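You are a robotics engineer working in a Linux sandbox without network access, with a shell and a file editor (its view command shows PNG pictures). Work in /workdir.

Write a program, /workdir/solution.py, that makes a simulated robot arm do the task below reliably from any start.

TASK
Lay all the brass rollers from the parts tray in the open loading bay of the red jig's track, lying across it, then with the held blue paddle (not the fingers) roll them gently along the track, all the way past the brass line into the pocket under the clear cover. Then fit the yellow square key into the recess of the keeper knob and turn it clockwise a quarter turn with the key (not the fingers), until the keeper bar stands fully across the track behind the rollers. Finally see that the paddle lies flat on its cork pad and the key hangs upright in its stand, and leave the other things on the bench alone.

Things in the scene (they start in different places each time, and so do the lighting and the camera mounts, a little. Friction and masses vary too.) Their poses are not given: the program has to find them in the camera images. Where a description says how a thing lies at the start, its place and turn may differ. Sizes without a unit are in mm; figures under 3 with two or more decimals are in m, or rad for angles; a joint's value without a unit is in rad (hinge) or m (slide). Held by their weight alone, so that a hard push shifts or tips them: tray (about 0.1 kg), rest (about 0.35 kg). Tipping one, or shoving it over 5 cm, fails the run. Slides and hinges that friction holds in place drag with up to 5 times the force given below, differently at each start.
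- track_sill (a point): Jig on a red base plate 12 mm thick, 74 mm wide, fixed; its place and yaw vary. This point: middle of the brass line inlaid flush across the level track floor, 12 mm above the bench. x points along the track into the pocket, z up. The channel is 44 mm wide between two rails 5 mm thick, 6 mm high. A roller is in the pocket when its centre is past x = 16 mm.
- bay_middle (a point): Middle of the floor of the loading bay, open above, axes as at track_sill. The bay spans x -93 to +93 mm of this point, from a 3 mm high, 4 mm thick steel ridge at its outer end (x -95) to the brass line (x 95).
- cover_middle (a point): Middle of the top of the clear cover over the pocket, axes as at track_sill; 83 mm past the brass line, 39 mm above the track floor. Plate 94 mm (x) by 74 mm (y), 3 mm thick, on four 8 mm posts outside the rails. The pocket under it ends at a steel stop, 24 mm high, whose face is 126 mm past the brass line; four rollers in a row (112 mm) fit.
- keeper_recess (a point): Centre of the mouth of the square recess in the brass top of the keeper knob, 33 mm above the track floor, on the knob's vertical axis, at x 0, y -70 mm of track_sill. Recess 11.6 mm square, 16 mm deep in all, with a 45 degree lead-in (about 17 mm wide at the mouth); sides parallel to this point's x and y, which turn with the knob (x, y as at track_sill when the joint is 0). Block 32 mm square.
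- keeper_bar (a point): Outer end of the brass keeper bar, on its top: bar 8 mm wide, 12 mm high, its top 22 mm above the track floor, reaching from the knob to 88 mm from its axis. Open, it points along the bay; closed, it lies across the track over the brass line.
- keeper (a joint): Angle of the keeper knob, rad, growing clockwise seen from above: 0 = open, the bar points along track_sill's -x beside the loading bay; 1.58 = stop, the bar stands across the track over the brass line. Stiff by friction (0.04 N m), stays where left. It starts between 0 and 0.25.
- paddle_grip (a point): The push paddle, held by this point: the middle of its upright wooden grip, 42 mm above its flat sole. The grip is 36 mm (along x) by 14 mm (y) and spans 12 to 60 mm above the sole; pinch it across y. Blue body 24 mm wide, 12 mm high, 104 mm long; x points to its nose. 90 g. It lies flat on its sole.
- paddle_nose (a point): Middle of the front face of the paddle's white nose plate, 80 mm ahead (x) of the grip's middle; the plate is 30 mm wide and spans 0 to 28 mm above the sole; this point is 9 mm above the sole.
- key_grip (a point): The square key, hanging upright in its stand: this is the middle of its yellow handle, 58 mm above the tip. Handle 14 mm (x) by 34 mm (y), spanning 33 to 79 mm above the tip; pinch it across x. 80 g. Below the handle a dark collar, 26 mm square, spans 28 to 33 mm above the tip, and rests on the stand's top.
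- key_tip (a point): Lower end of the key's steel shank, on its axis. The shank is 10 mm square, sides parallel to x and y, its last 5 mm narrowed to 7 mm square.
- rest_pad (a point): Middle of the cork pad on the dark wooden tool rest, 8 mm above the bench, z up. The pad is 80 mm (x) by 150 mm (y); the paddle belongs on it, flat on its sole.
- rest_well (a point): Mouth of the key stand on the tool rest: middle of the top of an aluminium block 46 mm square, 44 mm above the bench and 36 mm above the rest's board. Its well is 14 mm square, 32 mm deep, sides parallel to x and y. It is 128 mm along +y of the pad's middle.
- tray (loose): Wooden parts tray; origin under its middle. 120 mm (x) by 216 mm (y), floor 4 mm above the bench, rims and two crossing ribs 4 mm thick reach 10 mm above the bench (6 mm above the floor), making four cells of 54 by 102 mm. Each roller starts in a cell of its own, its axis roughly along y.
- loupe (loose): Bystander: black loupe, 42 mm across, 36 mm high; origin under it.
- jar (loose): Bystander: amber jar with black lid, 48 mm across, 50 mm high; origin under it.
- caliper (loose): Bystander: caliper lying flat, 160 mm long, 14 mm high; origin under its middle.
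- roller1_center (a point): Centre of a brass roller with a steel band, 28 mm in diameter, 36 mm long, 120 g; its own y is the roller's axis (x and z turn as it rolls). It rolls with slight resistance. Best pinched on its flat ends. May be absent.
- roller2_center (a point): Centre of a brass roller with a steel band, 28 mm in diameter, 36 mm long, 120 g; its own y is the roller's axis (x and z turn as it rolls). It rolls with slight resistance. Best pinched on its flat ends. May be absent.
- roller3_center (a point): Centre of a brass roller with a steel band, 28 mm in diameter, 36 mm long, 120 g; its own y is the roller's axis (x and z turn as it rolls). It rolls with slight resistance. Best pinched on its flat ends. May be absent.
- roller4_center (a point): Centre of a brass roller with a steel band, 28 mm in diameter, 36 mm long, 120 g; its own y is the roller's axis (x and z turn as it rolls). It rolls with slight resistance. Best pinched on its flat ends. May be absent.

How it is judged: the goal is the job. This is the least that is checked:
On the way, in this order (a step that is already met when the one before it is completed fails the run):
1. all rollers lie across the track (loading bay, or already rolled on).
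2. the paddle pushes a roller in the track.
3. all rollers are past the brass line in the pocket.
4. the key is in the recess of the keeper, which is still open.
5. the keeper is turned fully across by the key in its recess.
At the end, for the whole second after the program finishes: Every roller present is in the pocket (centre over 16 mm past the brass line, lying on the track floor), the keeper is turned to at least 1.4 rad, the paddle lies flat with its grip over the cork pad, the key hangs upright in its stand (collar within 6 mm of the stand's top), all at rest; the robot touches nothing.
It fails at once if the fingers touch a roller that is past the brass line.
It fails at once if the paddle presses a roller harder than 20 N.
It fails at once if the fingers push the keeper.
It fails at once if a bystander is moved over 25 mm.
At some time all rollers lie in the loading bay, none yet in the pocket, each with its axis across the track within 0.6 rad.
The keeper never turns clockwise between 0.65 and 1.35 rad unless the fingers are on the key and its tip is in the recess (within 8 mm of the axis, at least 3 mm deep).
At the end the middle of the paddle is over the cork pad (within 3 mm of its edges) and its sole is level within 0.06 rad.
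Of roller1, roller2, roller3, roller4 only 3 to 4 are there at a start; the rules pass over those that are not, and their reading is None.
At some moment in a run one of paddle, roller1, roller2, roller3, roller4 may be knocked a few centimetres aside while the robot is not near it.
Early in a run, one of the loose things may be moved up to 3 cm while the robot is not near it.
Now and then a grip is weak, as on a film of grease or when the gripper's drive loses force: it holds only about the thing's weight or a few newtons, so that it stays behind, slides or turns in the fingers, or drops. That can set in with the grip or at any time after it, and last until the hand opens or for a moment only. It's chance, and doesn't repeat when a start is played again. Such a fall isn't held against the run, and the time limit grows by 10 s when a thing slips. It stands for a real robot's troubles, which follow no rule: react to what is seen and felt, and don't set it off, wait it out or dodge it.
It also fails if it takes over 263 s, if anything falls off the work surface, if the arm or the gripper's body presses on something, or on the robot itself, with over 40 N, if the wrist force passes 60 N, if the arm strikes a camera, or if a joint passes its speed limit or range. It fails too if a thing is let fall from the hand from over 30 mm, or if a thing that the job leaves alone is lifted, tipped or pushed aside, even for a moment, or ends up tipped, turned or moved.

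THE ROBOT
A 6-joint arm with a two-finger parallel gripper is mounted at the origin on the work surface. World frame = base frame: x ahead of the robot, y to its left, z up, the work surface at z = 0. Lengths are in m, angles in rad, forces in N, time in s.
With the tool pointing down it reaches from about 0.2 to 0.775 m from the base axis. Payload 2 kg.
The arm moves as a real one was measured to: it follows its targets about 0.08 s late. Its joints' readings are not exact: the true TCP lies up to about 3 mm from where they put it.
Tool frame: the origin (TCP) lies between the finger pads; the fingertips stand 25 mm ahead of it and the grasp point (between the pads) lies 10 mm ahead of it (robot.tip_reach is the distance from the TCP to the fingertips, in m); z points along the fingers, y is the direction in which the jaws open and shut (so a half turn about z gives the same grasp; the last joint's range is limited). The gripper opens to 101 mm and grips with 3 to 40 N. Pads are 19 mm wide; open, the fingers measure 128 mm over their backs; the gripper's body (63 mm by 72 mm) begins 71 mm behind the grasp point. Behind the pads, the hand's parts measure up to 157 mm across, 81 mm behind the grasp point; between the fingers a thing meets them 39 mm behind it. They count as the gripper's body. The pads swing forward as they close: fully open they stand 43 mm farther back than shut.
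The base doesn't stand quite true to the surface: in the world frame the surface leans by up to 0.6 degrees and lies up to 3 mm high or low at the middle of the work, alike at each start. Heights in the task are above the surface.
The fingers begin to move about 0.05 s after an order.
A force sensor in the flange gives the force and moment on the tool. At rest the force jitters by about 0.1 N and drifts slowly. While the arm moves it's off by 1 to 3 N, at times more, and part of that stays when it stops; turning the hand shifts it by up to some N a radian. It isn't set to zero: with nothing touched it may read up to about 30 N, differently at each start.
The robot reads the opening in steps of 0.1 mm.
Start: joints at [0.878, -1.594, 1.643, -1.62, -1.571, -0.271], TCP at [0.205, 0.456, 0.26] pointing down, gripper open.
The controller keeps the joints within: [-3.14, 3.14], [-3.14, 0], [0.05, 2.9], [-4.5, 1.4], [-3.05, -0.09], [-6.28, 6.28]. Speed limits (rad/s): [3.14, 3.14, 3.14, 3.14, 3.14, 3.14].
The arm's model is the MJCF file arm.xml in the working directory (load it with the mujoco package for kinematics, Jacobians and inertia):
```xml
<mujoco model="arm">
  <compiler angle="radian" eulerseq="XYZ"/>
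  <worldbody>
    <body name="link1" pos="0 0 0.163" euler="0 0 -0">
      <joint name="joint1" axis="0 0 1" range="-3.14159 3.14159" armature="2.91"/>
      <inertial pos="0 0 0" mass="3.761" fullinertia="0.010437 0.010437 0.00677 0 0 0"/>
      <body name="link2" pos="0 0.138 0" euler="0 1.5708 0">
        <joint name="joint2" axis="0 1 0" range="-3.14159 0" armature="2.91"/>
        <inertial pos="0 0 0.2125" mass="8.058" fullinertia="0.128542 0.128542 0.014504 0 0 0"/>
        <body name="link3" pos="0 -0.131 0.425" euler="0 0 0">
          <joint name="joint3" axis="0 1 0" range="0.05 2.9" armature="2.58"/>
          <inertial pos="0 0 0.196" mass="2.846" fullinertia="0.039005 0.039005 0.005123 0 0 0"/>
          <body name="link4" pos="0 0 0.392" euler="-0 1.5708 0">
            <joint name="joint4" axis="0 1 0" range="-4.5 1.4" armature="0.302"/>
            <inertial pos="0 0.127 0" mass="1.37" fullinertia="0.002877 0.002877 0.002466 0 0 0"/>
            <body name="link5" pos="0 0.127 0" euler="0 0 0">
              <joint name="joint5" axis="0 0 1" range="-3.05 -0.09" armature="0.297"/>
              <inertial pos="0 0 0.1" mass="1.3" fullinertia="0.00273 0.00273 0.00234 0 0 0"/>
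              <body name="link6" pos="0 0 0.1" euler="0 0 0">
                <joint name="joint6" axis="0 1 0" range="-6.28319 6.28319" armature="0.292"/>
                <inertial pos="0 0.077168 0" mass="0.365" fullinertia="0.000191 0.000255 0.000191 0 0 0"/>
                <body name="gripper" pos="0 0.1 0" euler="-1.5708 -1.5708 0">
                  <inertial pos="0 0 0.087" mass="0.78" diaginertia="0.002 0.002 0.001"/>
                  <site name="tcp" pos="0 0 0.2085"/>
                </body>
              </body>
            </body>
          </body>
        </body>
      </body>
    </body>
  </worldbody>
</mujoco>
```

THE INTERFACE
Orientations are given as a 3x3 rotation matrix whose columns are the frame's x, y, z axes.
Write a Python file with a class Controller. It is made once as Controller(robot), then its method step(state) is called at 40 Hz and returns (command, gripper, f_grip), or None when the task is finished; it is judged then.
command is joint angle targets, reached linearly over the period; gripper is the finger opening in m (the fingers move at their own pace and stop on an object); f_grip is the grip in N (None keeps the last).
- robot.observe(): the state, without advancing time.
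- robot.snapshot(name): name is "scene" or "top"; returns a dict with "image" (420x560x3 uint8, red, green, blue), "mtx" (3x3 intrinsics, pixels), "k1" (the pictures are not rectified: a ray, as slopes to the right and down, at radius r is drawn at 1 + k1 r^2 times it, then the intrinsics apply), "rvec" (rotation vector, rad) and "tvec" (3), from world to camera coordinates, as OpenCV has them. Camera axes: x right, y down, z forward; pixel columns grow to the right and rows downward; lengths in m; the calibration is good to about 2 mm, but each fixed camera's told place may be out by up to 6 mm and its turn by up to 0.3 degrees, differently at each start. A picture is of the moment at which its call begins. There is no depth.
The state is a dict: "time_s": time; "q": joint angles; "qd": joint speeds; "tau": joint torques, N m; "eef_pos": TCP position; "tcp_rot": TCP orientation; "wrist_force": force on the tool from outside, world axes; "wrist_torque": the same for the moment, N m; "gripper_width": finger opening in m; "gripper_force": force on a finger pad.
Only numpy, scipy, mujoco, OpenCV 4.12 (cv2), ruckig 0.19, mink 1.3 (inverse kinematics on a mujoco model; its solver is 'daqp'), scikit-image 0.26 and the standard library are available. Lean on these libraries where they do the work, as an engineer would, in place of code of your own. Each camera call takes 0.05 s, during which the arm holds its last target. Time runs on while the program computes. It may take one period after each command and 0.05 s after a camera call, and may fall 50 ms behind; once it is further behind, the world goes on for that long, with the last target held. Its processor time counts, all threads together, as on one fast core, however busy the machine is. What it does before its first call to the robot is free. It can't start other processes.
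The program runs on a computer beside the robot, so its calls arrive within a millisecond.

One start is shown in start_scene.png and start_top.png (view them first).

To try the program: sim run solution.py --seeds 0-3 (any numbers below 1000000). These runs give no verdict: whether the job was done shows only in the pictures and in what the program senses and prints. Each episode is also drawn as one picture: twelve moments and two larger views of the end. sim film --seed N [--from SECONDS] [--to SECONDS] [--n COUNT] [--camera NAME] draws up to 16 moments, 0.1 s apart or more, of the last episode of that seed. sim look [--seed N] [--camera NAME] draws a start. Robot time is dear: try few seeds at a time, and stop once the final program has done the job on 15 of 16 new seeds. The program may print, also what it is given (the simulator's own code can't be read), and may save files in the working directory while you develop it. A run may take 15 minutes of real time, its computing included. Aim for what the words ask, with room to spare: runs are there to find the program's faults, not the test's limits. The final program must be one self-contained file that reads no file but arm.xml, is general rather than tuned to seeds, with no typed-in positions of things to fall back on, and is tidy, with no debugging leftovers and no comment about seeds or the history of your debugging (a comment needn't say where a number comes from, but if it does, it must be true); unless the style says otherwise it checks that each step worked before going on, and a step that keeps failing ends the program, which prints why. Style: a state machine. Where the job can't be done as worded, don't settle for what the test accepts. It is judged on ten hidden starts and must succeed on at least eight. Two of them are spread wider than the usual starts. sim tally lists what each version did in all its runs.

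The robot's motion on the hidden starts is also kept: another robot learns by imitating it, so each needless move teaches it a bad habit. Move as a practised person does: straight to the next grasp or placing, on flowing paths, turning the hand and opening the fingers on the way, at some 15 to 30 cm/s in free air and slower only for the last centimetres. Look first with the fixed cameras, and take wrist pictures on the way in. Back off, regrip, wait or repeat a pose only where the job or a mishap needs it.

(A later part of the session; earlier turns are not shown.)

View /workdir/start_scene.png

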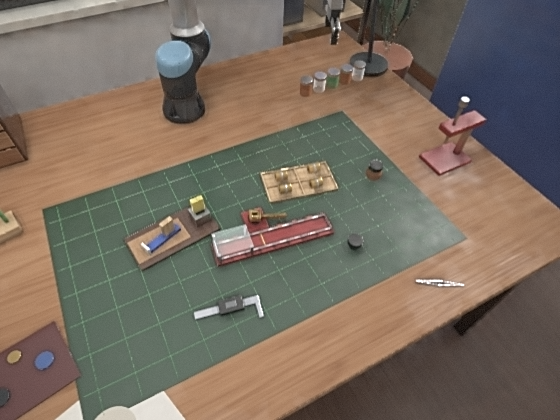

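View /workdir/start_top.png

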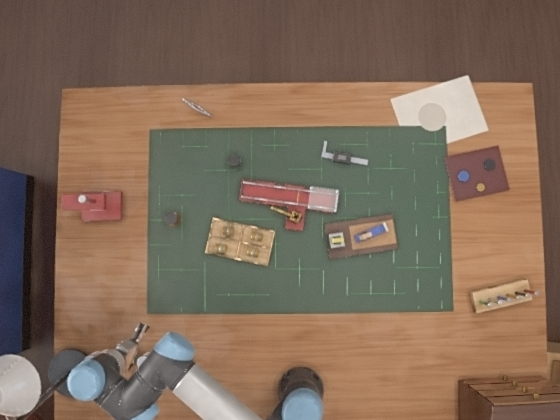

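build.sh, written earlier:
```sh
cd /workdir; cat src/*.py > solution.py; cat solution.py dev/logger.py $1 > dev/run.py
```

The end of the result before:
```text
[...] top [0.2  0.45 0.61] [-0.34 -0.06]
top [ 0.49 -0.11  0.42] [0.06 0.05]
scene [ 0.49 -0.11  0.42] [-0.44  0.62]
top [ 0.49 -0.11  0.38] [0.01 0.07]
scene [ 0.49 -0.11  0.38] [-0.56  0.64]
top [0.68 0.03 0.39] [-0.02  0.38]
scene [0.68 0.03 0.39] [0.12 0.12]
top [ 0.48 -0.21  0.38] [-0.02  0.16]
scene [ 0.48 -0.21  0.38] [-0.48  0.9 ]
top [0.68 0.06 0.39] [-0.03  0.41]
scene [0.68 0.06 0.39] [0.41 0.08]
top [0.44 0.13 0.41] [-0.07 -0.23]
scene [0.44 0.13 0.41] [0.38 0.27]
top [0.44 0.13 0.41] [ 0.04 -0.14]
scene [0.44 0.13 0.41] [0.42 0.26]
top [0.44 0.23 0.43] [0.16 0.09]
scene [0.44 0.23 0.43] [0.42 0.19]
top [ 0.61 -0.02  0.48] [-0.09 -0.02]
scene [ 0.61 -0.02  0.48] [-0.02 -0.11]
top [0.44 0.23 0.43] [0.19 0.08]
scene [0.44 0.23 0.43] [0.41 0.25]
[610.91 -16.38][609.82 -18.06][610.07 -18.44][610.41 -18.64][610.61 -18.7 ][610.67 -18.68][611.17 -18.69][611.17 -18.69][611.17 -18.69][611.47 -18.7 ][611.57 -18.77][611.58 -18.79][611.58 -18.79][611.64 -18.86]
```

```bash
cd /workdir; cat > dev/exp2.py <<'E'

_L=Controller
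class Controller(_L):
    def first_look(s):
        s.look(); S=s.scene; S.discover(); yield
        rng=np.random.default_rng(int(S.jig[0,3]*1e6)); top=S.views['top']; s._ev=[]
        def spot(avoid):
            while True:
                p=np.r_[rng.uniform(.33,.73),rng.uniform(-.38,.38),0]
                g=grid(p[0]+np.arange(-.06,.06,.003),p[1]+np.arange(-.06,.06,.003),0.01)
                if (top.sample(top.image[...,1].copy(),g)>-3).sum()==0 and all(np.linalg.norm(p[:2]-T[:2,3])>.09 for T in avoid): return p
        def survey():
            yield from s.travel(np.r_[.27,rng.uniform(-.2,.2),.14,s.target[3],0],.03,0); yield from s.wait(.1); s.look(); S.sight_cap(); S.calibrate()
            S.rollers=[fit_flat([S.views['top']],ROLLER,T,FROM_NEAR)[0] for T in S.rollers]
            s._ev.append(('survey',len(s._looks)-1,[T.copy() for T in S.rollers]))
        yield from survey()
        for rnd in range(2):
            for i in range(len(S.rollers)):
                T=S.rollers[i]
                yield from s.reach_for(ROLLERS,T,.022); yield from s.close_on(ROLLERS,T.copy())
                p=spot(S.rollers); yaw=rng.uniform(0,np.pi)
                G=pose(p[0],p[1],RADIUS+.0005,yaw)
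                if rnd==1 and i==0: G=S.rest@pose(.04,.085,RADIUS+.0005,np.pi/2+.4)
                if rnd==1 and i==1: G=S.tray@pose(.0,.03,RADIUS+.0105,.7)
                if rnd==1 and i==2: G=S.jig@pose(-.14,.012,RADIUS+.0065,.6)
                yield from s.travel(s.carrying(G,np.pi),.012,.02,.008,.03); yield from s.wait(.1)
                yield from s.let_go(.012); S.rollers[i]=G
                s._ev.append(('lay',i,s.state['q'].copy(),rnd==1 and i<3))
            yield from survey()
        for k in range(3):
            p=spot(S.rollers)
            yield from s.travel(np.r_[p[:2],tip_reach(.014)+.003,s.target[3],0],.03,.02,.01,.03,.014)
            z=yield from s.mean_wrench()
            while s.force[2]-z[2]<3.5 and s.target[2]>.015:
                s.target=raised(s.target,-.004*DT); yield
            s._ev.append(('touch',s.state['q'].copy(),s.width)); s.say(f'touch {p} {(s.actual()[2]-tip_reach(s.width))*1e3:.2f}')
            s.target=s.actual(); yield from s.wait(.1); s.look(); S.sight_cap()
        _pk.dump(s._ev,open('data/ev_%d.pkl'%s._id,'wb'))
E
sh dev/build.sh dev/exp2.py; time sim run dev/run.py --seeds 4-7
```

```text
seed 4: stopped at 38.23 s: the program stopped with an error, or used up its computing time (38.23 s, 1.45 s of it while the program computed)
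  peaks (forces smoothed over 0.04 s; joint_speed as a share of its limit): {'wrist_N': 9.54, 'joint_speed': 0.74}
  printed:
    Traceback (most recent call last):
      File "/workdir/dev/run.py", line 1110, in step
        try: r=super().step(st)
               ~~~~~~~~~~~~^^^^
      File "/workdir/dev/run.py", line 821, in step
        next(self.script)
        ~~~~^^^^^^^^^^^^^
      File "/workdir/dev/run.py", line 834, in run
        state = yield from state()
                ^^^^^^^^^^^^^^^^^^
      File "/workdir/dev/run.py", line 1141, in first_look
        yield from s.travel(s.carrying(G,np.pi),.012,.02,.008,.03); yield from s.wait(.1)
        ^^^^^^^^^^^^^^^^^^^^^^^^^^^^^^^^^^^^^^^^^^^^^^^^^^^^^^^^^^
      File "/workdir/dev/run.py", line 915, in travel
        if (yield from self.move(points, speeds, opening, len(first) + (len(route) > 1), touch)):
            ^^^^^^^^^^^^^^^^^^^^^^^^^^^^^^^^^^^^^^^^^^^^^^^^^^^^^^^^^^^^^^^^^^^^^^^^^^^^^^^^^^^
      File "/workdir/dev/run.py", line 879, in move
        self.check_held()
        ~~~~~~~~~~~~~~~^^
      File "/workdir/dev/run.py", line 859, in check_held
        raise Mishap(f"the {name} slipped out of the fingers")
    program.Mishap: the roller slipped out of the fingers
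    id 1799222811668459582
seed 5: ran (68.02 s, 1.67 s of it while the program computed)
  peaks (forces smoothed over 0.04 s; joint_speed as a share of its limit): {'wrist_N': 7.94, 'joint_speed': 0.67}
  printed:
    id 1799222811656333873
    [  57.4 s] touch [0.34 0.18 0.  ] -0.11
    [  61.5 s] touch [ 0.33 -0.35  0.  ] -0.12
    [  66.4 s] touch [0.49 0.37 0.  ] -0.16
    [  66.5 s] done
seed 6: stopped at 26.85 s: the force at the wrist passed 60 N (26.85 s, 1.52 s of it while the program computed)
  peaks (forces smoothed over 0.04 s; joint_speed as a share of its limit): {'wrist_N': 83.8, 'joint_speed': 0.42}
  printed:
    id 1799222811649204258
seed 7: stopped at 23.79 s: the program stopped with an error, or used up its computing time (23.79 s, 1.47 s of it while the program computed)
  peaks (forces smoothed over 0.04 s; joint_speed as a share of its limit): {'wrist_N': 9.37, 'joint_speed': 0.77}
  printed:
    Traceback (most recent call last):
      File "/workdir/dev/run.py", line 1110, in step
        try: r=super().step(st)
               ~~~~~~~~~~~~^^^^
      File "/workdir/dev/run.py", line 821, in step
        next(self.script)
        ~~~~^^^^^^^^^^^^^
      File "/workdir/dev/run.py", line 834, in run
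        state = yield from state()
                ^^^^^^^^^^^^^^^^^^
      File "/workdir/dev/run.py", line 1141, in first_look
        yield from s.travel(s.carrying(G,np.pi),.012,.02,.008,.03); yield from s.wait(.1)
        ^^^^^^^^^^^^^^^^^^^^^^^^^^^^^^^^^^^^^^^^^^^^^^^^^^^^^^^^^^
      File "/workdir/dev/run.py", line 915, in travel
        if (yield from self.move(points, speeds, opening, len(first) + (len(route) > 1), touch)):
            ^^^^^^^^^^^^^^^^^^^^^^^^^^^^^^^^^^^^^^^^^^^^^^^^^^^^^^^^^^^^^^^^^^^^^^^^^^^^^^^^^^^
      File "/workdir/dev/run.py", line 879, in move
        self.check_held()
        ~~~~~~~~~~~~~~~^^
      File "/workdir/dev/run.py", line 859, in check_held
        raise Mishap(f"the {name} slipped out of the fingers")
    program.Mishap: the roller slipped out of the fingers
    id 1799222811657064094
seed 4 drawn, picture: /workdir/pics/film_32_4.png
seed 5 drawn, picture: /workdir/pics/film_32_5.png
seed 6 drawn, picture: /workdir/pics/film_32_6.png
seed 7 drawn, picture: /workdir/pics/film_32_7.png
4 run

real	0m58.554s
user	0m0.025s
sys	0m0.000s
```

```bash
cd /workdir; sim film --seed 6 --from 21 --to 26.85 --n 12; dev/py -c "
from util import *
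for f in runs()[2:]:
  R=load(f);t=R['log'][-1][0]['time_s'];print(f,t)
  if t<50: trace(R,t-1.6,t,2)
"
```

View /workdir/pics/film_32_6.png

```text
picture: /workdir/pics/part_0_6.png
/workdir/data/run_1799222811656333873.pkl 66.5
/workdir/data/run_1799222811657064094.pkl 23.7667
22.17 first_look [ 355.54 -103.87  119.21] [-2.53  0.  ] [-13.07  -6.97   8.17] [0. 0. 0. 0. 0. 0.] 54.0 0.0
22.22 first_look [ 361.77 -100.66  112.05] [-2.61  0.  ] [-12.09  -6.52  11.51] [ 0.33  1.15  0.11 -0.   -0.02  0.02] 54.0 0.0
22.27 first_look [367.   -97.97 102.97] [-2.67  0.  ] [-10.56  -5.78  15.09] [ 0.7  -1.27 -1.2   0.01 -0.04  0.04] 54.0 0.0
22.32 first_look [371.   -95.91  92.23] [-2.72  0.  ] [-8.52 -4.73 18.39] [ 1.82  0.2   0.45  0.02 -0.05  0.03] 54.0 0.0
22.37 first_look [373.65 -94.54  80.72] [-2.75  0.  ] [-6.09 -3.53 20.68] [ 1.47 -0.11  0.02  0.04 -0.08  0.04] 54.0 0.0
22.42 first_look [375.08 -93.81  69.87] [-2.77  0.  ] [-3.75 -2.26 20.81] [ 2.46  0.1  -0.56  0.04 -0.08  0.05] 54.0 0.0
22.47 first_look [375.68 -93.5   60.89] [-2.78  0.  ] [-1.95 -1.18 18.55] [ 1.71  0.27 -2.39  0.04 -0.09  0.06] 54.0 0.0
22.52 first_look [375.85 -93.42  53.38] [-2.78  0.  ] [-0.91 -0.41 15.62] [ 1.35  0.48 -1.36  0.03 -0.04  0.05] 54.0 0.0
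22.57 first_look [375.85 -93.41  49.34] [-2.78  0.  ] [-0.38 -0.02 10.8 ] [ 1.96  0.92 -1.65  0.02 -0.04  0.06] 54.0 0.0
22.62 first_look [375.85 -93.41  46.33] [-2.78  0.  ] [-0.34  0.18  7.07] [ 1.41  0.24 -2.29  0.02  0.    0.07] 54.0 0.0
22.67 first_look [375.85 -93.41  43.79] [-2.78  0.  ] [-0.29  0.2   5.26] [ 1.34  0.79 -2.1   0.02  0.01  0.05] 54.0 0.0
22.72 first_look [375.85 -93.41  41.29] [-2.78  0.  ] [-0.19  0.13  4.68] [ 1.45  0.39 -1.93 -0.    0.01  0.06] 54.0 0.0
22.77 first_look [375.85 -93.41  38.79] [-2.78  0.  ] [-0.09  0.05  4.61] [ 1.49  0.8  -1.58 -0.01  0.    0.06] 54.0 0.0
22.82 first_look [375.85 -93.41  36.29] [-2.78  0.  ] [-0.03  0.    4.63] [ 0.99  1.11 -1.19  0.    0.01  0.06] 54.0 0.0
22.87 first_look [375.85 -93.41  33.8 ] [-2.78  0.  ] [-0.02 -0.01  4.64] [ 1.24  1.49 -0.95 -0.    0.    0.06] 54.0 0.0
22.92 first_look [375.85 -93.41  31.72] [-2.78  0.  ] [-0.   -0.01  4.24] [ 0.94  0.79 -0.98 -0.01  0.02  0.06] 54.0 0.0
22.97 first_look [375.85 -93.41  30.58] [-2.78  0.  ] [-0.02  0.    3.01] [ 0.46  0.16 -1.21 -0.01  0.02  0.06] 54.0 0.0
23.02 first_look [375.85 -93.41  30.31] [-2.78  0.  ] [-0.02  0.    1.46] [ 1.03  0.65 -2.02  0.01  0.01  0.06] 54.0 0.0
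23.07 first_look [375.85 -93.41  30.31] [-2.78  0.  ] [-0.08  0.05  0.43] [ 0.79  0.88 -1.79  0.01  0.02  0.06] 54.0 0.0
23.12 first_look [375.85 -93.41  30.31] [-2.78  0.  ] [-0.08  0.04  0.05] [ 0.76  0.82 -1.46  0.01  0.02  0.06] 54.0 0.0
23.17 first_look [375.85 -93.41  30.31] [-2.78  0.  ] [-0.05  0.03 -0.03] [ 0.96  0.8  -1.46  0.    0.    0.05] 52.0 0.0
23.22 first_look [375.85 -93.41  30.31] [-2.78  0.  ] [-0.01  0.   -0.02] [ 0.87  0.72 -1.51 -0.    0.01  0.06] 45.9 0.0
23.27 first_look [375.85 -93.41  30.31] [-2.78  0.  ] [-0.01  0.03 -0.01] [ 0.99  1.35 -0.49  0.27  0.13  0.05] 39.4 0.5
23.42 first_look [375.85 -93.41  30.31] [-2.78  0.  ] [ 0.13 -0.09  0.13] [1.09 0.75 0.83 0.01 0.04 0.05] 35.5 17.9
23.47 first_look [375.85 -93.41  30.61] [-2.78  0.  ] [ 0.13 -0.09 -0.17] [0.9  0.74 0.68 0.02 0.03 0.06] 35.5 17.9
23.52 first_look [375.85 -93.41  32.02] [-2.78  0.  ] [ 0.04 -0.03 -1.55] [ 1.11  0.54 -2.96  0.01  0.04  0.06] 35.6 10.2
23.57 first_look [375.85 -93.41  35.37] [-2.78  0.  ] [-0.1   0.06 -4.42] [ 1.03  0.77 -2.71 -0.02  0.    0.06] 35.8 6.2
23.62 first_look [375.85 -93.41  41.02] [-2.78  0.  ] [-0.21  0.13 -8.3 ] [ 1.7   0.43 -3.1  -0.03 -0.01  0.06] 35.8 5.6
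23.67 first_look [375.85 -93.41  48.26] [-2.78  0.  ] [ -0.28   0.19 -11.86] [ 1.62 -0.65 -2.42 -0.04 -0.01  0.08] 35.8 4.9
23.72 first_look [375.87 -93.33  58.32] [-2.78  0.  ] [ -0.3    0.1  -16.18] [ 0.92  0.77 -2.58  0.07  0.03  0.07] 35.8 4.8
23.77 first_look [376.1  -92.46  71.52] [-2.78  0.  ] [ -0.55  -0.75 -21.92] [ 0.81  1.48 -3.17 -0.01  0.05  0.06] 34.6 0.0
/workdir/data/run_1799222811668459582.pkl 38.2
36.60 first_look [ 496.32 -301.8    92.1 ] [3.35 0.  ] [ 9.49 24.43  1.81] [0. 0. 0. 0. 0. 0.] 54.0 0.0
36.65 first_look [ 491.65 -314.02   89.66] [3.3 0. ] [ 9.13 23.33  3.5 ] [ 0.76 -0.88  0.56 -0.1   0.04 -0.  ] 54.0 0.0
36.70 first_look [ 487.25 -325.55   85.75] [3.26 0.  ] [ 8.71 22.19  5.93] [-0.29 -0.64 -1.35 -0.11  0.05 -0.01] 54.0 0.0
36.75 first_look [ 483.55 -335.24   80.26] [3.22 0.  ] [ 7.81 19.71  8.78] [ 2.13 -1.32  0.54 -0.12  0.04 -0.02] 54.0 0.0
36.80 first_look [ 480.85 -342.3    73.48] [3.2 0. ] [ 6.27 15.63 11.45] [ 0.09 -1.32  1.01 -0.19  0.07 -0.01] 54.0 0.0
36.85 first_look [ 479.18 -346.68   65.85] [3.18 0.  ] [ 4.38 10.79 13.47] [ 1.2  -2.48 -0.44 -0.25  0.08 -0.02] 54.0 0.0
36.90 first_look [ 478.41 -348.68   58.35] [3.17 0.  ] [ 2.48  6.12 14.07] [ 0.78 -2.41 -0.54 -0.26  0.09 -0.01] 54.0 0.0
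36.95 first_look [ 478.25 -349.11   52.02] [3.17 0.  ] [ 0.99  2.43 12.93] [ 0.3  -2.35  0.25 -0.24  0.08 -0.03] 54.0 0.0
37.00 first_look [ 478.25 -349.11   48.29] [3.17 0.  ] [0.15 0.57 9.41] [ 0.52 -2.6  -1.91 -0.2   0.06 -0.02] 54.0 0.0
37.05 first_look [ 478.25 -349.11   45.47] [3.17 0.  ] [-0.21  0.14  6.41] [ 0.68 -1.33 -2.6  -0.1   0.07 -0.02] 54.0 0.0
37.10 first_look [ 478.25 -349.11   42.96] [3.17 0.  ] [-0.22  0.07  5.04] [ 0.99 -1.71 -1.86 -0.08  0.04 -0.02] 54.0 0.0
37.15 first_look [ 478.25 -349.11   40.46] [3.17 0.  ] [-0.16  0.04  4.61] [ 0.95 -1.44 -1.08 -0.09  0.03 -0.03] 54.0 0.0
37.20 first_look [ 478.25 -349.11   37.96] [3.17 0.  ] [-0.07  0.01  4.59] [ 0.89 -1.22 -0.98 -0.08  0.02 -0.02] 54.0 0.0
37.25 first_look [ 478.25 -349.11   35.46] [3.17 0.  ] [-0.02  0.    4.63] [-0.01 -1.7  -0.34 -0.08  0.04 -0.01] 54.0 0.0
37.30 first_look [ 478.25 -349.11   33.03] [3.17 0.  ] [-0.01 -0.    4.59] [-0.42 -1.5  -0.67 -0.08  0.04 -0.01] 54.0 0.0
37.35 first_look [ 478.25 -349.11   31.23] [3.17 0.  ] [ 0.01 -0.02  3.93] [ 0.4  -1.26 -0.96 -0.08  0.03 -0.02] 54.0 0.0
37.40 first_look [ 478.25 -349.11   30.42] [3.17 0.  ] [-0.02  0.01  2.48] [ 1.24 -0.73 -0.69 -0.07  0.03 -0.02] 54.0 0.0
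37.45 first_look [ 478.25 -349.11   30.31] [3.17 0.  ] [-0.07  0.08  0.93] [ 0.51 -0.91 -1.04 -0.07  0.04 -0.02] 54.0 0.0
37.50 first_look [ 478.25 -349.11   30.31] [3.17 0.  ] [-0.09  0.09  0.15] [ 0.77 -1.75 -0.72 -0.08  0.03 -0.03] 54.0 0.0
37.55 first_look [ 478.25 -349.11   30.31] [3.17 0.  ] [-0.06  0.06 -0.04] [ 0.71 -1.53 -0.64 -0.07  0.03 -0.02] 54.0 0.0
37.60 first_look [ 478.25 -349.11   30.31] [3.17 0.  ] [-0.02  0.02 -0.03] [ 0.55 -1.29 -0.96 -0.08  0.03 -0.02] 52.0 0.0
37.65 first_look [ 478.25 -349.11   30.31] [3.17 0.  ] [-0.  0. -0.] [ 0.8  -1.55 -0.57 -0.08  0.02 -0.02] 45.9 0.0
37.70 first_look [ 478.25 -349.11   30.31] [3.17 0.  ] [-0.01  0.    0.01] [ 0.67 -1.3  -0.67 -0.08  0.02 -0.02] 39.4 0.0
37.85 first_look [ 478.25 -349.11   30.31] [3.17 0.  ] [ 0.1  -0.11  0.22] [ 0.72 -1.77  1.54 -0.03  0.07 -0.02] 35.5 18.3
37.90 first_look [ 478.25 -349.11   30.61] [3.17 0.  ] [ 0.1  -0.1  -0.09] [ 0.35 -1.6   1.4  -0.03  0.07 -0.02] 35.5 18.3
37.95 first_look [ 478.25 -349.11   32.02] [3.17 0.  ] [ 0.07 -0.07 -1.47] [ 0.82 -1.76 -1.56 -0.11  0.   -0.02] 35.6 13.3
38.00 first_look [ 478.25 -349.11   35.37] [3.17 0.  ] [-0.09  0.1  -4.46] [ 0.32 -1.79 -2.45 -0.12  0.04 -0.03] 35.6 10.2
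38.05 first_look [ 478.25 -349.11   40.48] [3.17 0.  ] [-0.17  0.19 -7.87] [ 0.84 -1.49 -2.35 -0.11  0.03 -0.02] 35.6 9.5
38.10 first_look [ 478.38 -348.83   48.84] [3.17 0.  ] [ -0.34  -0.05 -12.72] [ 0.85 -2.2  -1.69 -0.12  0.03 -0.03] 35.6 8.5
38.15 first_look [ 479.14 -347.12   58.72] [3.17 0.  ] [ -1.13  -1.62 -16.95] [-0.04 -2.18 -2.63 -0.18  0.07 -0.02] 35.6 8.4
38.20 first_look [ 480.88 -343.28   68.69] [3.16 0.  ] [ -2.56  -4.85 -18.66] [ 0.25 -2.39 -1.25 -0.22  0.09 -0.03] 33.5 0.0
```

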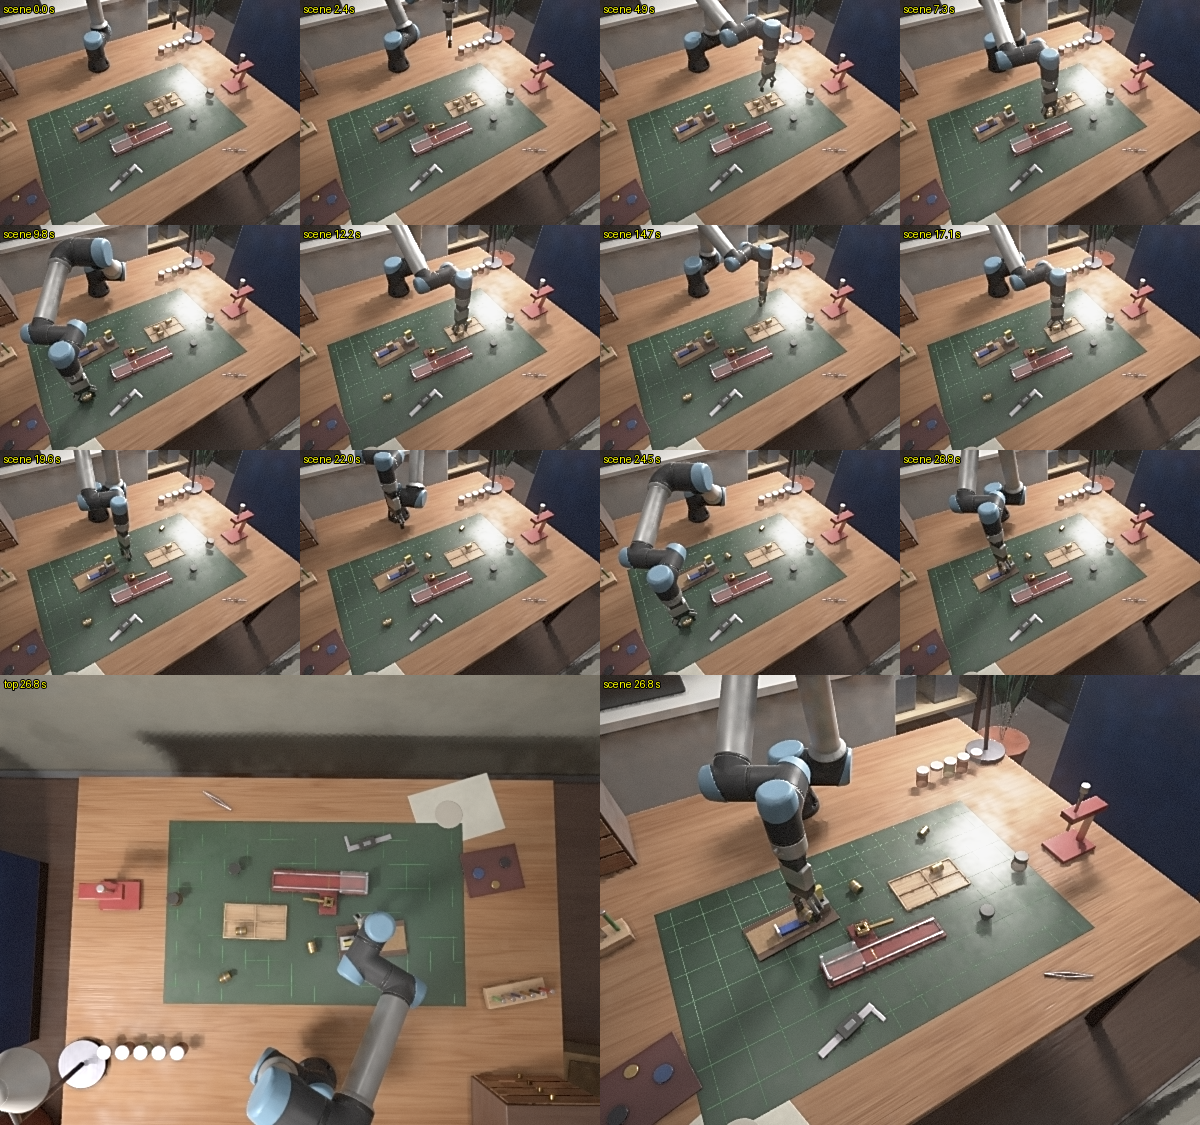

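```bash
cd /workdir; cat > dev/cal1.py <<'E'
from util import *
sets=[]
def sc(shots,q,w):
    S=Scene(ARM);S.update(shots,q,w);S.discover();return S
def told(c): return c.told@inverse(BENCH)
def pack(S,caps,extra): return dict(cams={n:(told(c),c.focal,c.centre,c.k1) for n,c in S.cameras.items()},caps=caps,fix=S.fixture_sightings,first=S.first_poses,**extra)
def sight(S,caps,q):
    k=len(S.cap_sightings);S.sight_cap();S.calibrate();caps+=[(n,q,uv) for n,_,uv in S.cap_sightings[k:]]
for d in caps():
    S=sc({n:d[n][0] for n in ('top','scene')},d['st']['q'],.1);sets.append(pack(S,[(n,d['st']['q'],uv) for n,_,uv in S.cap_sightings],dict(lay=[],touch=[])))
for f in sorted(glob.glob('data/exp_*')):
    shots,log=load(f);s=shots[0];S=sc({n:s[n] for n in ('top','scene')},s['st']['q'],.1);C=[(n,s['st']['q'],uv) for n,_,uv in S.cap_sightings]
    for s in shots[1:10]+shots[15:]:
        S.update({n:s[n] for n in ('top','scene')},s['st']['q'],s['st']['gripper_width']);sight(S,C,s['st']['q'])
    T=[];f0=None
    for i in range(20,len(log)):
        st,x,w=log[i]
        if abs(log[i-1][1][2]-x[2]-.00025)<1e-9 and i+1<len(log) and log[i+1][1][2]==x[2] and abs(w-.036)<1e-6: T.append((st['q'],st['gripper_width']))
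    sets.append(pack(S,C,dict(lay=[],touch=T)));print(len(T))
for f in runs():
    R=load(f);Ls=R['looks'];S=Scene(ARM);S.cameras={n:cam_of(R,n,np.zeros(12)) for n in ('top','scene')}
    def upd(L): S.views={n:View(S.cameras[n],L['rgb'][n],ARM,L['q'],L['w']) for n in L['rgb']};S.q=L['q']
    upd(Ls[0]);S.discover();C=[(n,Ls[0]['q'],uv) for n,_,uv in S.cap_sightings];lay=[];pend=[]
    for L in Ls[1:]:
        upd(L);sight(S,C,L['q']);H=ARM.hand(L['q'])
        if L['cur']=='first_look':
            if .042<L['w']<.05 and H[2,3]<.032: pend.append((L['q'],H))
            if H[2,3]>.13:
                for q,H in pend:
                    T=pose(H[0,3],H[1,3],RADIUS,heading(H));obs={}
                    for n,v in S.views.items():
                        if v.shows(T[:3,3],.03):
                            U,_=fit_flat([v],ROLLER,T,FROM_NEAR+(0,0));obs[n]=v.camera.project(U[:3,3]);print(n,(inverse(T)@U)[:2,3]*1e3,round(heading(inverse(T)@U),2),end=' ')
                    print(T[:2,3],round(heading(H),2))
                    lay.append((q,obs))
                pend=[]
    ev=f.replace('run_','ev_');import os
    sets.append(pack(S,C,dict(lay=lay,touch=[e[1:] for e in load(ev) if e[0]=='touch'] if os.path.exists(ev) else [])))
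pickle.dump((sets,BENCH),open('data/sets.pkl','wb'))
E
dev/py dev/cal1.py; cat > dev/cal2.py <<'E'
from util import *
from scipy.sparse import lil_matrix
sets,B0=load('data/sets.pkl');B0i=inverse(B0)
mode=sys.argv[1]
sig=np.r_[[.004]*6,[.002,.002,.01],[.01,.01,.01],np.tile([.003,1,1,.005],2)*(1 if 'i' in mode else 1e-3),[.0007 if 'g' in mode else 1e-6]*15,[.002 if 's' in mode else 1e-6]*2,[.0005]*3]
NG=len(sig);m=ARM.model;bp=m.body_pos.copy()
def kin(q,g):
    q=q+g[:6]
    q[1]+=g[35]*np.cos(q[1]);q[2]+=g[36]*np.cos(q[1]+q[2])
    return BENCH@ARM.cap(q),BENCH@ARM.hand(q)
def res(s,g,x,det=False):
    m.body_pos[2:7]=bp[2:7]+g[20:35].reshape(5,3)
    B=rigid(np.r_[g[9:11],0],(0,0,g[11]))@B0;cams={}
    for k,(n,(T,f,c,k1)) in enumerate(s['cams'].items()):
        C=Camera.__new__(Camera);i=g[12+4*k:16+4*k];C.told=T;C.focal=f*(1+i[0]);C.centre=c+i[1:3];C.k1=k1+i[3];C.correct(x[6*k:6*k+6]);cams[n]=C
    o={'prior':[x[:12]/np.tile([.0017]*3+[.003]*3,2)]}
    P={n:B@nudged(T,*p) for (n,T),p in zip(s['first'].items(),x[12:].reshape(3,3))}
    for n,t,uv in s['fix']: o.setdefault('fix'+n,[]).append((cams[n].project(apply(P[t],Scene.ANCHORS[t]))-uv).ravel()/.2)
    for n,q,uv in s['caps']: o.setdefault('cap'+n,[]).append((cams[n].project(apply(kin(q,g)[0],g[6:9]+(0,0,.35)))-uv)/.2)
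    for q,w in s['touch']: o.setdefault('touch',[]).append([apply(inverse(B)@kin(q,g)[1],(0,0,-tip_reach(w)))[2]/.0002])
    for q,obs in s['lay']:
        H=inverse(B)@kin(q,g)[1];c=apply(H,(0,g[38],-tip_reach(.036)+.005))
        for n,uv in obs.items():
            C=cams[n];C.T=C.T@B;C.place=inverse(C.T)[:3,3];d=C.point_at(uv,RADIUS)-c;C.T=C.T@inverse(B)
            o.setdefault('lay'+n,[]).append([d@H[:3,1]/(.0005 if n=='top' else .001)])
    o={k:np.concatenate(v) for k,v in o.items()}
    return o if det else np.concatenate(list(o.values()))
g=np.zeros(NG);X=np.zeros((len(sets),21))
for it in range(5):
    H=np.diag(1/sig**2);b=-g/sig**2;st=[]
    for s,x in zip(sets,X):
        r=res(s,g,x);w=(1+(r/2.5)**2)**-.5
        Jg=np.array([(res(s,g+d*.01,x)-r)/(.01*d.sum()) for d in np.diag(sig)]).T*w[:,None];Jx=np.array([(res(s,g,x+d)-r)/1e-5 for d in np.eye(21)*1e-5]).T*w[:,None];r=r*w
        Pi=np.linalg.pinv(Jx);Jp=Jg-Jx@(Pi@Jg);H+=Jp.T@Jp;b-=Jp.T@r;st.append((Pi,Jg,r))
    dg=np.linalg.solve(H,b);g+=dg
    for x,(Pi,Jg,r) in zip(X,st): x-=Pi@(r+Jg@dg)
sd=np.sqrt(np.diag(np.linalg.inv(H)))
for n,a,b_ in (('dq',0,6),('cap',6,9),('bench',9,12),('intr',12,20),('geo',20,35),('sag',35,37),('jaw',37,40)): print(n,g[a:b_]*1e3,'+-',sd[a:b_]*1e3)
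A={}
for s,x in zip(sets,X):
    for k,v in res(s,g,x,True).items():A.setdefault(k,[]).append(v)
print({k:round(float(np.concatenate(v).std()),2) for k,v in A.items()});print(np.concatenate(A['laytop']),np.concatenate(A['touch']));print(X[:,:12].mean(0)*1e3,X[:,:12].std(0)*1e3)
q0=sets[-1]['caps'][0][1]
for p in ((.45,-.2),(.45,.2),(.6,0),(.68,.1)):
    m.body_pos[:]=bp;q=ARM.solve(q0,hand_pose([*p,.04,0,0]));T0=BENCH@ARM.hand(q);m.body_pos[2:7]=bp[2:7]+g[20:35].reshape(5,3);c,T=kin(q,g);print(p,(T-T0)[:3,3]*1e3,(apply(c,g[6:9]+(0,0,.35))-apply(T0,(0,0,.35))-(T-T0)[:3,3])*1e3)
E
for m in n i igs; do dev/py dev/cal2.py $m > /tmp/c$m.txt & done; wait; tail -n 30 /tmp/cn.txt /tmp/ci.txt /tmp/cigs.txt
```

```text
5
5
top [-9.78 -6.4 ] 0.06 scene [-11.94  -8.21] 0.06 [0.7  0.33] 0.29
top [11.42 -0.81] -0.05 scene [11.33 -0.53] -0.08 [ 0.72 -0.35] 0.33
top [-13.78   2.21] 0.02 scene [-14.67   5.79] -0.02 [ 0.33 -0.32] -1.36
top [-5.61 -4.39] 0.01 scene [-8.27 -5.68] 0.02 [0.35 0.09] 0.89
top [ 1.66 -1.75] -0.06 scene [ 3.16 -4.08] -0.02 [ 0.35 -0.12] 0.28
top [14.08 -1.94] 0.06 scene [ 9.31 -0.63] 0.04 [ 0.36 -0.1 ] 0.3
top [13.95 -2.73] -0.03 scene [ 6.67 -2.8 ] -0.05 [0.68 0.31] -0.55
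top [-1.13 -2.8 ] -0.01 scene [-3.16 -6.26] -0.05 [ 0.39 -0.15] 1.46
top [-12.    -1.73] -0.03 scene [-5.31 -1.12] -0.04 [ 0.61 -0.35] 0.28
top [11.75  0.96] -0.01 scene [9.82 0.71] 0.01 [ 0.47 -0.35] 0.04
top [-12.98  -5.39] -0.13 scene [-15.84  -5.57] -0.07 [0.36 0.34] 0.28
==> /tmp/cn.txt <==
dq [ 2.88  1.86  2.21  1.42 -5.1  -2.12] +- [0.52 0.4  0.7  1.43 1.32 3.91]
cap [ 0.38 -3.36  7.82] +- [0.22 0.27 0.28]
bench [ 0.36  2.84 -0.8 ] +- [0.19 0.46 0.24]
intr [ 0.   -0.   -0.   -0.    0.    0.02 -0.02 -0.  ] +- [0. 1. 1. 0. 0. 1. 1. 0.]
geo [-0. -0.  0. -0. -0.  0.  0. -0. -0. -0. -0. -0.  0. -0. -0.] +- [0. 0. 0. 0. 0. 0. 0. 0. 0. 0. 0. 0. 0. 0. 0.]
sag [0. 0.] +- [0. 0.]
jaw [ 0.   -0.24  0.  ] +- [0.5  0.32 0.5 ]
{'prior': 0.86, 'fixtop': 0.5, 'fixscene': 0.69, 'captop': 0.77, 'capscene': 0.84, 'touch': 1.23, 'laytop': 1.43, 'layscene': 0.97}
[-3.43  2.09 -0.63 -0.4   0.9  -0.02 -0.39  0.07 -0.77  2.02 -0.48] [ 1.18 -1.28  1.5  -1.63  0.74  1.13 -1.31  1.53 -1.58  0.77 -0.52 -0.61 -1.52]
[ 0.06 -0.13  0.68 -1.96 -1.43 -1.42  0.47  0.74 -0.19  1.59 -0.1  -0.34] [1.04 1.24 1.56 2.39 2.79 1.8  1.19 1.6  1.14 1.78 2.75 2.29]
(0.45, -0.2) [-1.87  1.26 -1.91] [-0.11  2.04  7.82]
(0.45, 0.2) [-2.2  -0.54 -1.91] [-1.54  1.26  7.84]
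(0.6, 0) [-2.12  0.59 -2.15] [-0.99  1.75  7.83]
(0.68, 0.1) [-2.1   0.46 -2.36] [-1.27  1.54  7.83]

==> /tmp/ci.txt <==
dq [ 3.1   2.32  2.47  2.34 -5.14 -1.97] +- [0.54 0.43 0.73 1.45 1.36 3.91]
cap [ 0.44 -3.55  8.16] +- [0.23 0.29 0.31]
bench [ 0.29  3.26 -1.1 ] +- [0.19 0.5  0.25]
intr [   1.88 -212.89 -241.49   -2.96    1.19  891.12 -827.12   -5.5 ] +- [  0.55 237.82 256.76   1.49   0.7  209.11 206.96   1.91]
geo [-0. -0. -0. -0. -0.  0.  0. -0. -0.  0. -0. -0.  0.  0. -0.] +- [0. 0. 0. 0. 0. 0. 0. 0. 0. 0. 0. 0. 0. 0. 0.]
sag [0. 0.] +- [0. 0.]
jaw [ 0.   -0.49  0.  ] +- [0.5  0.33 0.5 ]
{'prior': 0.8, 'fixtop': 0.49, 'fixscene': 0.65, 'captop': 0.75, 'capscene': 0.82, 'touch': 1.3, 'laytop': 1.37, 'layscene': 1.05}
[-3.13  2.34 -0.37 -0.48  0.78 -0.41 -0.28 -0.05 -0.86  1.83 -0.45] [ 1.11 -1.44  1.97 -1.35  1.01  1.07 -1.47  2.01 -1.29  1.04 -0.06 -0.59 -1.26]
[ 0.01 -0.22  0.68 -1.53 -0.9  -0.29 -0.28 -0.12 -0.28  0.45  1.02  0.12] [1.01 1.2  1.56 2.33 2.78 1.79 1.21 1.58 1.14 1.66 2.88 2.13]
(0.45, -0.2) [-2.21  1.65 -2.32] [0.18 1.75 8.16]
(0.45, 0.2) [-2.72 -0.52 -2.32] [-1.13  1.27  8.17]
(0.6, 0) [-2.59  0.81 -2.62] [-0.61  1.62  8.17]
(0.68, 0.1) [-2.6   0.62 -2.88] [-0.87  1.48  8.17]

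==> /tmp/cigs.txt <==
dq [ 3.06  0.84  1.01 -1.94 -2.92 -1.9 ] +- [0.55 1.64 2.34 2.76 2.76 3.91]
cap [-0.57 -1.58  7.62] +- [1.01 0.96 0.37]
bench [0.31 4.7  0.13] +- [0.18 0.59 1.02]
intr [   1.72 -293.14 -220.06   -1.53    0.8   954.86 -674.6    -5.05] +- [  0.75 239.68 262.71   1.58   0.84 215.84 258.49   1.91]
geo [-0.05 -0.19  0.   -0.01 -0.19 -0.48  0.23 -0.19 -1.16 -0.   -0.19 -0.04  0.2  -0.01 -0.04] +- [0.64 0.65 0.65 0.62 0.65 0.33 0.63 0.65 0.47 0.65 0.65 0.64 0.65 0.65 0.64]
sag [1.92 2.35] +- [0.82 1.61]
jaw [ 0.   -0.43  0.  ] +- [0.5  0.34 0.5 ]
{'prior': 0.81, 'fixtop': 0.48, 'fixscene': 0.63, 'captop': 0.73, 'capscene': 0.81, 'touch': 0.68, 'laytop': 1.33, 'layscene': 1.05}
[-3.37  1.12 -0.2  -0.1   1.07 -0.34 -0.13 -0.1  -1.31  1.99 -0.46] [ 0.77 -0.93 -0.   -0.68  0.46  0.72 -0.96  0.04 -0.62  0.49  1.12  0.3  -0.7 ]
[ 0.03 -0.27  0.77 -1.48 -0.98 -0.33 -0.39 -0.01 -0.42  0.44  0.65  0.06] [0.98 1.2  1.56 2.31 2.79 1.78 1.35 1.52 1.15 1.65 2.93 2.07]
(0.45, -0.2) [-2.41  1.47 -1.47] [0.43 1.82 7.61]
(0.45, 0.2) [-2.71 -0.79 -1.47] [-1.01  1.51  7.62]
(0.6, 0) [-2.91  0.6  -1.98] [-0.23  1.76  7.61]
(0.68, 0.1) [-3.07  0.36 -2.52] [-0.37  1.67  7.62]
```

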